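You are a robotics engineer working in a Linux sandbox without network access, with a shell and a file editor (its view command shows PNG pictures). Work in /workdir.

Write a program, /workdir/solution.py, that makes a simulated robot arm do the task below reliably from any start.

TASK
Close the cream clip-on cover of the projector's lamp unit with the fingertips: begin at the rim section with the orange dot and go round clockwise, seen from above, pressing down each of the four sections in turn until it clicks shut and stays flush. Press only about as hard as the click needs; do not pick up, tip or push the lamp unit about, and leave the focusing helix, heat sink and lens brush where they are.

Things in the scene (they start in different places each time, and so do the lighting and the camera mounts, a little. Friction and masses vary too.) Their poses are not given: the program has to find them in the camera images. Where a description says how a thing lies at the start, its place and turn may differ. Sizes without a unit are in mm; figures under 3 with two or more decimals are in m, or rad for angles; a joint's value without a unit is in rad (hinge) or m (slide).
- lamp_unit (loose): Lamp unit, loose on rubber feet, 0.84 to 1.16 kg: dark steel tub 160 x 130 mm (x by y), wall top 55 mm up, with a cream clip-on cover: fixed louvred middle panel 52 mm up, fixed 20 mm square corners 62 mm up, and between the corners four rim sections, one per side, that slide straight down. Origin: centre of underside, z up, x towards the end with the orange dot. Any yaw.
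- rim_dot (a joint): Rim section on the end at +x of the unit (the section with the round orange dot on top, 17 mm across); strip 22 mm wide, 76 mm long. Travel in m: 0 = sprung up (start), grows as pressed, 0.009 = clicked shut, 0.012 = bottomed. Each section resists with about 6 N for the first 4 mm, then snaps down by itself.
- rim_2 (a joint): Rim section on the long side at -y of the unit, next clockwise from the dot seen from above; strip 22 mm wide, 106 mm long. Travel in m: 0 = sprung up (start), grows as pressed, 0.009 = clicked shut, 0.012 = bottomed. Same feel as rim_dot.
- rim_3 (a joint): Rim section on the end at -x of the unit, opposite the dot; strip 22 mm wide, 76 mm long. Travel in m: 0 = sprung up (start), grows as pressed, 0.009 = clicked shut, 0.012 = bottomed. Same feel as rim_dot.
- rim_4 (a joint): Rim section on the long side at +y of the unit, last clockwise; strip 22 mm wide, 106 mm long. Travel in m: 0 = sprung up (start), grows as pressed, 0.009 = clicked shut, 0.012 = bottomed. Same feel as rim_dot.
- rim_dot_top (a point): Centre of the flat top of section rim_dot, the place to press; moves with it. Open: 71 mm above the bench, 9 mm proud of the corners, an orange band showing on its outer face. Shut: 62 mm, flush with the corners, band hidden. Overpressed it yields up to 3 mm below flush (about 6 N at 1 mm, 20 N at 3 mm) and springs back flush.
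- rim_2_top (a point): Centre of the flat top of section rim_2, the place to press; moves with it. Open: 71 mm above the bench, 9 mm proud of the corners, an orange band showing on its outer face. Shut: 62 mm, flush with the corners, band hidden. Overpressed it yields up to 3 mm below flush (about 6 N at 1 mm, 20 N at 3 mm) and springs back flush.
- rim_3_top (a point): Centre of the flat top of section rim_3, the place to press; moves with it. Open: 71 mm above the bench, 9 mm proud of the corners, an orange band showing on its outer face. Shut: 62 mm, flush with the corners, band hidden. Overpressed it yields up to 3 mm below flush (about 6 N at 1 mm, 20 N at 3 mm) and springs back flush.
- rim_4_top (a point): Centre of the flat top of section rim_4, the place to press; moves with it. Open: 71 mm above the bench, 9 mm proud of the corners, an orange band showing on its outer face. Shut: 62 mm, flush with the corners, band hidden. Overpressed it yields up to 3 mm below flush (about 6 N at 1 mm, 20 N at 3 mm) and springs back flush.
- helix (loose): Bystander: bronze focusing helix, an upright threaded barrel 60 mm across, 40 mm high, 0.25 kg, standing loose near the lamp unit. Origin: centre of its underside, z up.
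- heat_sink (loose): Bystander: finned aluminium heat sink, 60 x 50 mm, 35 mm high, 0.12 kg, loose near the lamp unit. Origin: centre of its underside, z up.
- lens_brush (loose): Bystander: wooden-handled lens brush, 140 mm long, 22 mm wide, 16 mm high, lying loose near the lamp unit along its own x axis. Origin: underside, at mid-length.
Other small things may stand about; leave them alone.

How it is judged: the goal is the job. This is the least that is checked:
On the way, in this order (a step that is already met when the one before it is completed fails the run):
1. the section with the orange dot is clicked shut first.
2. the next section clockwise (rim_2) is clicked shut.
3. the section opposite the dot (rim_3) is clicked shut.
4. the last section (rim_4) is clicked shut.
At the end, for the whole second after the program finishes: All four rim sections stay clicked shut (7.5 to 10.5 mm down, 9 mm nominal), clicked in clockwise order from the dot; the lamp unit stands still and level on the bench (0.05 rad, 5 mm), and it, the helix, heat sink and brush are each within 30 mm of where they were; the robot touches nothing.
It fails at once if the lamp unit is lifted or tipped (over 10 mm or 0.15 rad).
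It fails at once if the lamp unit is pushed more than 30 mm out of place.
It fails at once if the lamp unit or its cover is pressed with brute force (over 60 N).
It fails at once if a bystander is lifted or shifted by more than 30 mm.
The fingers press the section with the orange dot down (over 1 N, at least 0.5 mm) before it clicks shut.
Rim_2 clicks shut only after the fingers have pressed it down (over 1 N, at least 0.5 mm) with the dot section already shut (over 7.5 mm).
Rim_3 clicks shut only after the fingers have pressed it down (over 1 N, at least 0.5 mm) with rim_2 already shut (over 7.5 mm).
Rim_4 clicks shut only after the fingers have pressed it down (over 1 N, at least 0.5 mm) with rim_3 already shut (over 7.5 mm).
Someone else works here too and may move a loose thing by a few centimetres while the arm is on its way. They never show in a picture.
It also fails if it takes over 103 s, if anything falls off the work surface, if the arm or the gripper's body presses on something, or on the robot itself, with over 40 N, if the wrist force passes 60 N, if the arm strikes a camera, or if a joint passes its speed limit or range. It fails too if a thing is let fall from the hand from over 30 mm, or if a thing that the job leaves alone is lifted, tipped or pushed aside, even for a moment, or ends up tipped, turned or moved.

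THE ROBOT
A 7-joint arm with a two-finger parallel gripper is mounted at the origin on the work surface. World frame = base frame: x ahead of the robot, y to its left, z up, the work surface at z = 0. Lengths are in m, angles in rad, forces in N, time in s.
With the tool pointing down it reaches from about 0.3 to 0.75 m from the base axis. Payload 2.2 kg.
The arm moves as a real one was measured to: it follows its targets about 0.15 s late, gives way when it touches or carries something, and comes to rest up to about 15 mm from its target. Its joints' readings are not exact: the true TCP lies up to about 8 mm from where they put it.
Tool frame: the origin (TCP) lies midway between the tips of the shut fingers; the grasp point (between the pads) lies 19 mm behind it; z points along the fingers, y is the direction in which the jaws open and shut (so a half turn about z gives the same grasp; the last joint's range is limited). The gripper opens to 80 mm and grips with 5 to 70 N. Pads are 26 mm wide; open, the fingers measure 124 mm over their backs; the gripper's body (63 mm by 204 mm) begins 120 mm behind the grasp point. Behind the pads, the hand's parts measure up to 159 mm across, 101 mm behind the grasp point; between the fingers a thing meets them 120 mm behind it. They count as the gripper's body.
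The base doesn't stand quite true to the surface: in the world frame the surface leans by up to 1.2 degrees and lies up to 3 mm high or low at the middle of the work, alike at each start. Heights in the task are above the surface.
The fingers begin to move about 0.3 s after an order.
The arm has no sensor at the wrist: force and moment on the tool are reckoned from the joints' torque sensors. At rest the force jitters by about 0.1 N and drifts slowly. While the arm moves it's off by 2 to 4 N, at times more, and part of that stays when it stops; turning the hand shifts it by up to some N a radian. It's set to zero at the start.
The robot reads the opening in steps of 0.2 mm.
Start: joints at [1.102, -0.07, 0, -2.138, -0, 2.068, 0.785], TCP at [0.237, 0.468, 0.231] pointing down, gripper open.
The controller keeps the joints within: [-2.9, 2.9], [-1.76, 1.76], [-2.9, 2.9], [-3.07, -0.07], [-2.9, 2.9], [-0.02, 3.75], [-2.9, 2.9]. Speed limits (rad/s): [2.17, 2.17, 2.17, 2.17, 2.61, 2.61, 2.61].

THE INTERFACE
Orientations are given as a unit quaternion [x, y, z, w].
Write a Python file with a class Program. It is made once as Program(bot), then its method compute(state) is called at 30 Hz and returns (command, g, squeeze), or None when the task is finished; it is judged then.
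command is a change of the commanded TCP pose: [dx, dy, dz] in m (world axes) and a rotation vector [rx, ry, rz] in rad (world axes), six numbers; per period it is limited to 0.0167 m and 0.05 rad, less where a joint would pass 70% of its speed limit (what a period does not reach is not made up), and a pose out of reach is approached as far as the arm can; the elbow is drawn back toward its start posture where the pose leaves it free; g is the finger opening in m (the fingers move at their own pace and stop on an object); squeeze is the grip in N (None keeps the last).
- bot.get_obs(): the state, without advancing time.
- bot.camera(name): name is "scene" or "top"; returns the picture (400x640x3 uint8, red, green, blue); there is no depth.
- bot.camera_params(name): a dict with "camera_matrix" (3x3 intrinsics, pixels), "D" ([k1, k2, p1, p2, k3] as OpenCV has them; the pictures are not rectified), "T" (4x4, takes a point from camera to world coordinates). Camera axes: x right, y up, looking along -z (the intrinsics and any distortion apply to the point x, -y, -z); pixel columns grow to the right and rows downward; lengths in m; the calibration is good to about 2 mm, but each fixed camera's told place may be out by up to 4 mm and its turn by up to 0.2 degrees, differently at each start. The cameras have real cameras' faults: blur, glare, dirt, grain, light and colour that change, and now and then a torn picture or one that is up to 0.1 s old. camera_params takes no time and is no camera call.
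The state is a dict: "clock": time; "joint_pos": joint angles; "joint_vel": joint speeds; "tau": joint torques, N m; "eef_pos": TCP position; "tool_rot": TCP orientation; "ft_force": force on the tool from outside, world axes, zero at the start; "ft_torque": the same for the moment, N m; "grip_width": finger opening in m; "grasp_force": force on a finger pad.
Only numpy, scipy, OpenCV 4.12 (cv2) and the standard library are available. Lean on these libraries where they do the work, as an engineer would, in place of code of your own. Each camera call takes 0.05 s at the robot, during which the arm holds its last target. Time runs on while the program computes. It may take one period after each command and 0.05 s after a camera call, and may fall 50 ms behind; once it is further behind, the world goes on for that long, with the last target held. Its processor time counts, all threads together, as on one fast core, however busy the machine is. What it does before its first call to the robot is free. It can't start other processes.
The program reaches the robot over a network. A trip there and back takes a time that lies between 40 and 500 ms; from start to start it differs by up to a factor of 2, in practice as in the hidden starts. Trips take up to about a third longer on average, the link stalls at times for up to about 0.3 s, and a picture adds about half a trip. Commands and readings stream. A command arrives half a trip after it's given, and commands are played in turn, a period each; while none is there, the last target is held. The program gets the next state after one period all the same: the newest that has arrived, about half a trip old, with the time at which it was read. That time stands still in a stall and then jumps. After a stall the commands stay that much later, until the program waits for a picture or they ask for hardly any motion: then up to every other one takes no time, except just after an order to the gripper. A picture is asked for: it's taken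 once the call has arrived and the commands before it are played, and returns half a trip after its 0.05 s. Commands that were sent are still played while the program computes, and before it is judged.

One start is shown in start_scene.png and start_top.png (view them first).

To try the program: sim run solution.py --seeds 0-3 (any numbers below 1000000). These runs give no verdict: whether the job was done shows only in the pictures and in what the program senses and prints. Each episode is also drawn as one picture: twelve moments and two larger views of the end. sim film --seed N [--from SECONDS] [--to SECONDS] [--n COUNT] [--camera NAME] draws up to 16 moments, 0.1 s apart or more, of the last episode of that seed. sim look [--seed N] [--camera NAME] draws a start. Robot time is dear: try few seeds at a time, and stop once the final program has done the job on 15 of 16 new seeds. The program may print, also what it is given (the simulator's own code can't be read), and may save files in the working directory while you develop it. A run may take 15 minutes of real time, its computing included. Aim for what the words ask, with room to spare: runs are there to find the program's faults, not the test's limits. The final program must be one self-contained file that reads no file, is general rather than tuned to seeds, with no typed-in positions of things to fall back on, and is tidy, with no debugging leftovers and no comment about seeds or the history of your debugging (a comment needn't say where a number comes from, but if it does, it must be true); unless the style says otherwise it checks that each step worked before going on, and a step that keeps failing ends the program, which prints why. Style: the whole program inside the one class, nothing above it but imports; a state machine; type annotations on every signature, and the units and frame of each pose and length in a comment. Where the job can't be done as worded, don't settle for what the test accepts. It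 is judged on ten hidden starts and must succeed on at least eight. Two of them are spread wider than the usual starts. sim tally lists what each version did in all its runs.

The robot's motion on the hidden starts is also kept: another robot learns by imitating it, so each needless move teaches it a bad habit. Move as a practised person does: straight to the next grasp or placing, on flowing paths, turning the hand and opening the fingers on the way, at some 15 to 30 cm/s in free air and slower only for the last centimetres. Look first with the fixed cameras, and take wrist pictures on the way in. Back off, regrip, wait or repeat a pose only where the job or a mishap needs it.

View /workdir/start_scene.png

View /workdir/start_top.png

```bash
cd /workdir; ls -la; sim --help; sim run --help; sim look --help; sim film --help; python3 -V; nproc
```

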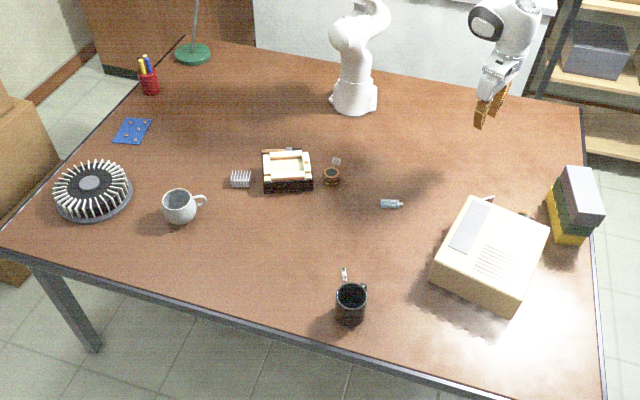

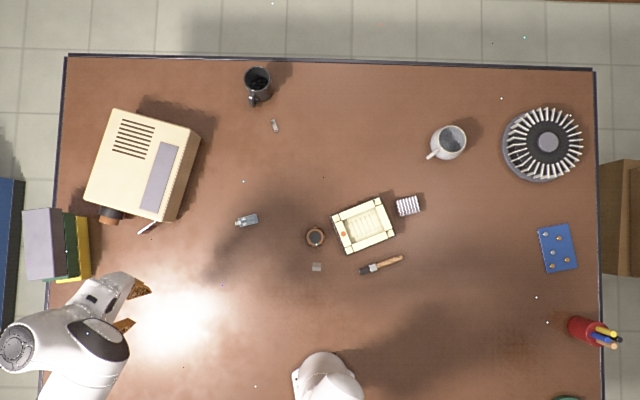

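```text
total 760
drwxr-xr-x  3 agent agent   4096 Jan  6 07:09 .
drwxr-xr-x 23 root  root    4096 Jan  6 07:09 ..
drwxr-xr-x  2 agent agent   4096 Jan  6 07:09 pics
-rw-r--r--  1 agent agent 465012 Jan  1  1970 start_scene.png
-rw-r--r--  1 agent agent 297607 Jan  1  1970 start_top.png
usage: sim [-h] {run,look,film,tally} ...

positional arguments:
  {run,look,film,tally}

options:
  -h, --help            show this help message and exit
usage: sim run [-h] [--seeds SEEDS] [--film] program

positional arguments:
  program

options:
  -h, --help     show this help message and exit
  --seeds SEEDS
  --film
usage: sim look [-h] [--seed SEED] [--camera CAMERA]

options:
  -h, --help       show this help message and exit
  --seed SEED
  --camera CAMERA
usage: sim film [-h] [--seed SEED] [--from START] [--to STOP] [--n N]
                [--camera CAMERA]

options:
  -h, --help       show this help message and exit
  --seed SEED
  --from START
  --to STOP
  --n N
  --camera CAMERA
Python 3.13.15
4
```

```bash
cd /workdir; mkdir -p dev; cat > dev/probe.py <<'E'
import numpy as np, cv2, pickle, time, os
class Program:
    def __init__(s,bot):
        s.bot=bot; s.n=0
    def compute(s,st):
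        b=s.bot
        d={'p':{c:b.camera_params(c) for c in('top','scene')},'im':[],'st':st}
        for i in range(3):
            for c in('top','scene'):
                d['im'].append((c,b.camera(c))); print(c,b.get_obs()['clock'])
        print(d['p'],st)
        k=len([f for f in os.listdir('/workdir/dev') if f.startswith('d_')])
        pickle.dump(d,open('/workdir/dev/d_%d_%d.pkl'%(k,os.getpid()),'wb'))
        return None
E
time sim run dev/probe.py --seeds 0-1; ls . dev pics; time sim look --seed 2 ; ls pics
```

```text
seed 0: ran (4.68 s)
  peaks (forces smoothed over 0.04 s; joint_speed as a share of its limit): {'wrist_N': 0.03, 'joint_speed': 0.0}
  printed:
    top 0.3667
    scene 0.9583
    top 1.475
    scene 1.9833
    top 2.5833
    scene 3.2
    {'top': {'camera_matrix': array([[391.97,   0.  , 324.31],
           [  0.  , 391.51, 203.04],
           [  0.  ,   0.  ,   1.  ]]), 'D': array([-5.293e-02,  5.821e-02,  7.000e-05,  2.400e-04, -1.911e-02]), 'T': array([[-0.00587955,  0.99229972, -0.12372025,  0.39724795],
           [-0.99991797, -0.00724184, -0.01056424,  0.00320758],
           [-0.01137886,  0.12364799,  0.9922609 ,  1.20382084],
           [ 0.        ,  0.        ,  0.        ,  1.        ]])}, 'scene': {'camera_matrix': array([[505.43333333,   0.        , 315.96666667],
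           [  0.        , 504.84444444, 187.28888889],
           [  0.        ,   0.        ,   1.        ]]), 'D': array([0., 0., 0., 0., 0.]), 'T': array([[-0.27095719, -0.71754135,  0.64165148,  1.52314726],
           [ 0.96245043, -0.21335683,  0.16783335,  0.29387413],
           [ 0.01647336,  0.66303339,  0.74840854,  1.22992911],
           [ 0.        ,  0.        ,  0.        ,  1.        ]])}} {'clock': 0.0, 'joint_pos': array([ 1.10199870e+00, -7.08050035e-02,  2.46891451e-06, -2.14101732e+00,
           -8.15240458e-08,  2.06785161e+00,  7.85002572e-01]), 'joint_vel': array([-4.79312999e-04, -3.01861637e-04,  3.59733404e-05,  8.16025980e-05,
            6.12180284e-04,  1.07256532e-03,  1.38907593e-04]), 'tau': array([ 3.20742741e-02, -2.84085240e+01, -1.80481750e-02,  2.30849412e+01,
            5.53883570e-01,  2.50158277e+00,  8.82870452e-02]), 'eef_pos': array([0.23666337, 0.46729747, 0.23005896]), 'tool_rot': array([ 8.52001175e-01,  5.23538541e-01, -1.00559613e-03,  6.18067793e-04]), 'ft_force': array([0., 0., 0.]), 'ft_torque': array([-0.00141101, -0.00091269, -0.00212238]), 'grasp_force': 0.0, 'grip_width': 0.08048000000000001}
seed 1: ran (5.55 s)
  peaks (forces smoothed over 0.04 s; joint_speed as a share of its limit): {'wrist_N': 0.03, 'joint_speed': 0.0}
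  printed:
    top 0.4583
    scene 1.225
    top 1.9417
    scene 2.6
    top 3.3
    scene 4.0583
    {'top': {'camera_matrix': array([[391.97,   0.  , 324.31],
           [  0.  , 391.51, 203.04],
           [  0.  ,   0.  ,   1.  ]]), 'D': array([-5.293e-02,  5.821e-02,  7.000e-05,  2.400e-04, -1.911e-02]), 'T': array([[-0.02004618,  0.99094615, -0.13275495,  0.38203982],
           [-0.99967805, -0.02193208, -0.01275869,  0.01272046],
           [-0.01555477,  0.13245645,  0.99106677,  1.22648099],
           [ 0.        ,  0.        ,  0.        ,  1.        ]])}, 'scene': {'camera_matrix': array([[505.43333333,   0.        , 315.96666667],
           [  0.        , 504.84444444, 187.28888889],
           [  0.        ,   0.        ,   1.        ]]), 'D': array([0., 0., 0., 0., 0.]), 'T': array([[-0.24412493, -0.71647652,  0.65350166,  1.52535922],
           [ 0.96958697, -0.19245652,  0.15120048,  0.27236841],
           [ 0.01743906,  0.67053851,  0.74166973,  1.19319344],
           [ 0.        ,  0.        ,  0.        ,  1.        ]])}} {'clock': 0.0, 'joint_pos': array([ 1.10200032e+00, -7.08035184e-02,  2.08987358e-07, -2.14101893e+00,
            3.76246461e-07,  2.06785590e+00,  7.84999369e-01]), 'joint_vel': array([-3.86544187e-04, -6.62620686e-05,  1.24632268e-03,  6.30418344e-04,
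            6.91813658e-04,  5.91022762e-04,  3.20658606e-04]), 'tau': array([ 3.29075456e-02, -2.84023236e+01, -1.50674498e-02,  2.30923220e+01,
            5.59406747e-01,  2.50396413e+00,  8.81899647e-02]), 'eef_pos': array([0.23666378, 0.46729783, 0.23005781]), 'tool_rot': array([ 8.52000560e-01,  5.23539543e-01, -1.00523827e-03,  6.17515426e-04]), 'ft_force': array([0., 0., 0.]), 'ft_torque': array([ 0.00209438, -0.00479185,  0.00141772]), 'grasp_force': 0.0, 'grip_width': 0.08048000000000001}
2 run
.:
dev
pics
start_scene.png
start_top.png

dev:
d_0_878.pkl
d_1_879.pkl
probe.py

pics:
picture: /workdir/pics/look_1.png
look_1.png

real	0m12.116s
user	0m0.032s
sys	0m0.004s

real	0m2.803s
user	0m0.026s
sys	0m0.011s
```

View /workdir/pics/look_1.png

```bash
cd /workdir; cat > dev/v.py <<'E'
import pickle,glob,cv2,numpy as np
rows=[]
for f in sorted(glob.glob('dev/d_*.pkl')):
    d=pickle.load(open(f,'rb'))
    cv2.imwrite(f[:-4]+'.png',np.hstack([d['im'][0][1],d['im'][1][1]])[:,:,::-1])
a=cv2.imread('start_top.png')[180:280,300:430];b=cv2.imread('start_scene.png')[120:220,220:350]
cv2.imwrite('dev/z.png',cv2.resize(np.hstack([a,b]),None,fx=6,fy=6,interpolation=cv2.INTER_CUBIC))
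E
python3 dev/v.py; ls dev
```

View /workdir/dev/z.png

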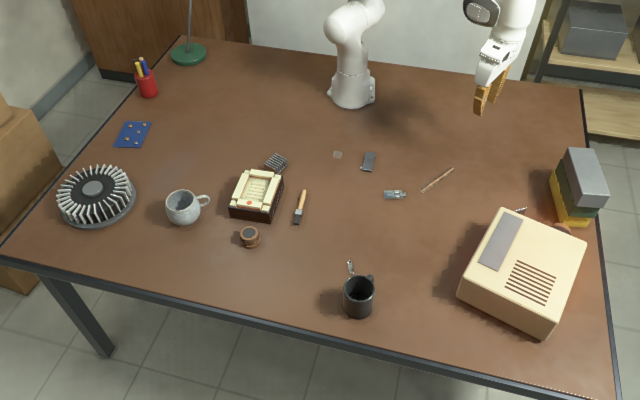

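```text
d_0_878.pkl
d_0_878.png
d_1_879.pkl
d_1_879.png
probe.py
v.py
z.png
```

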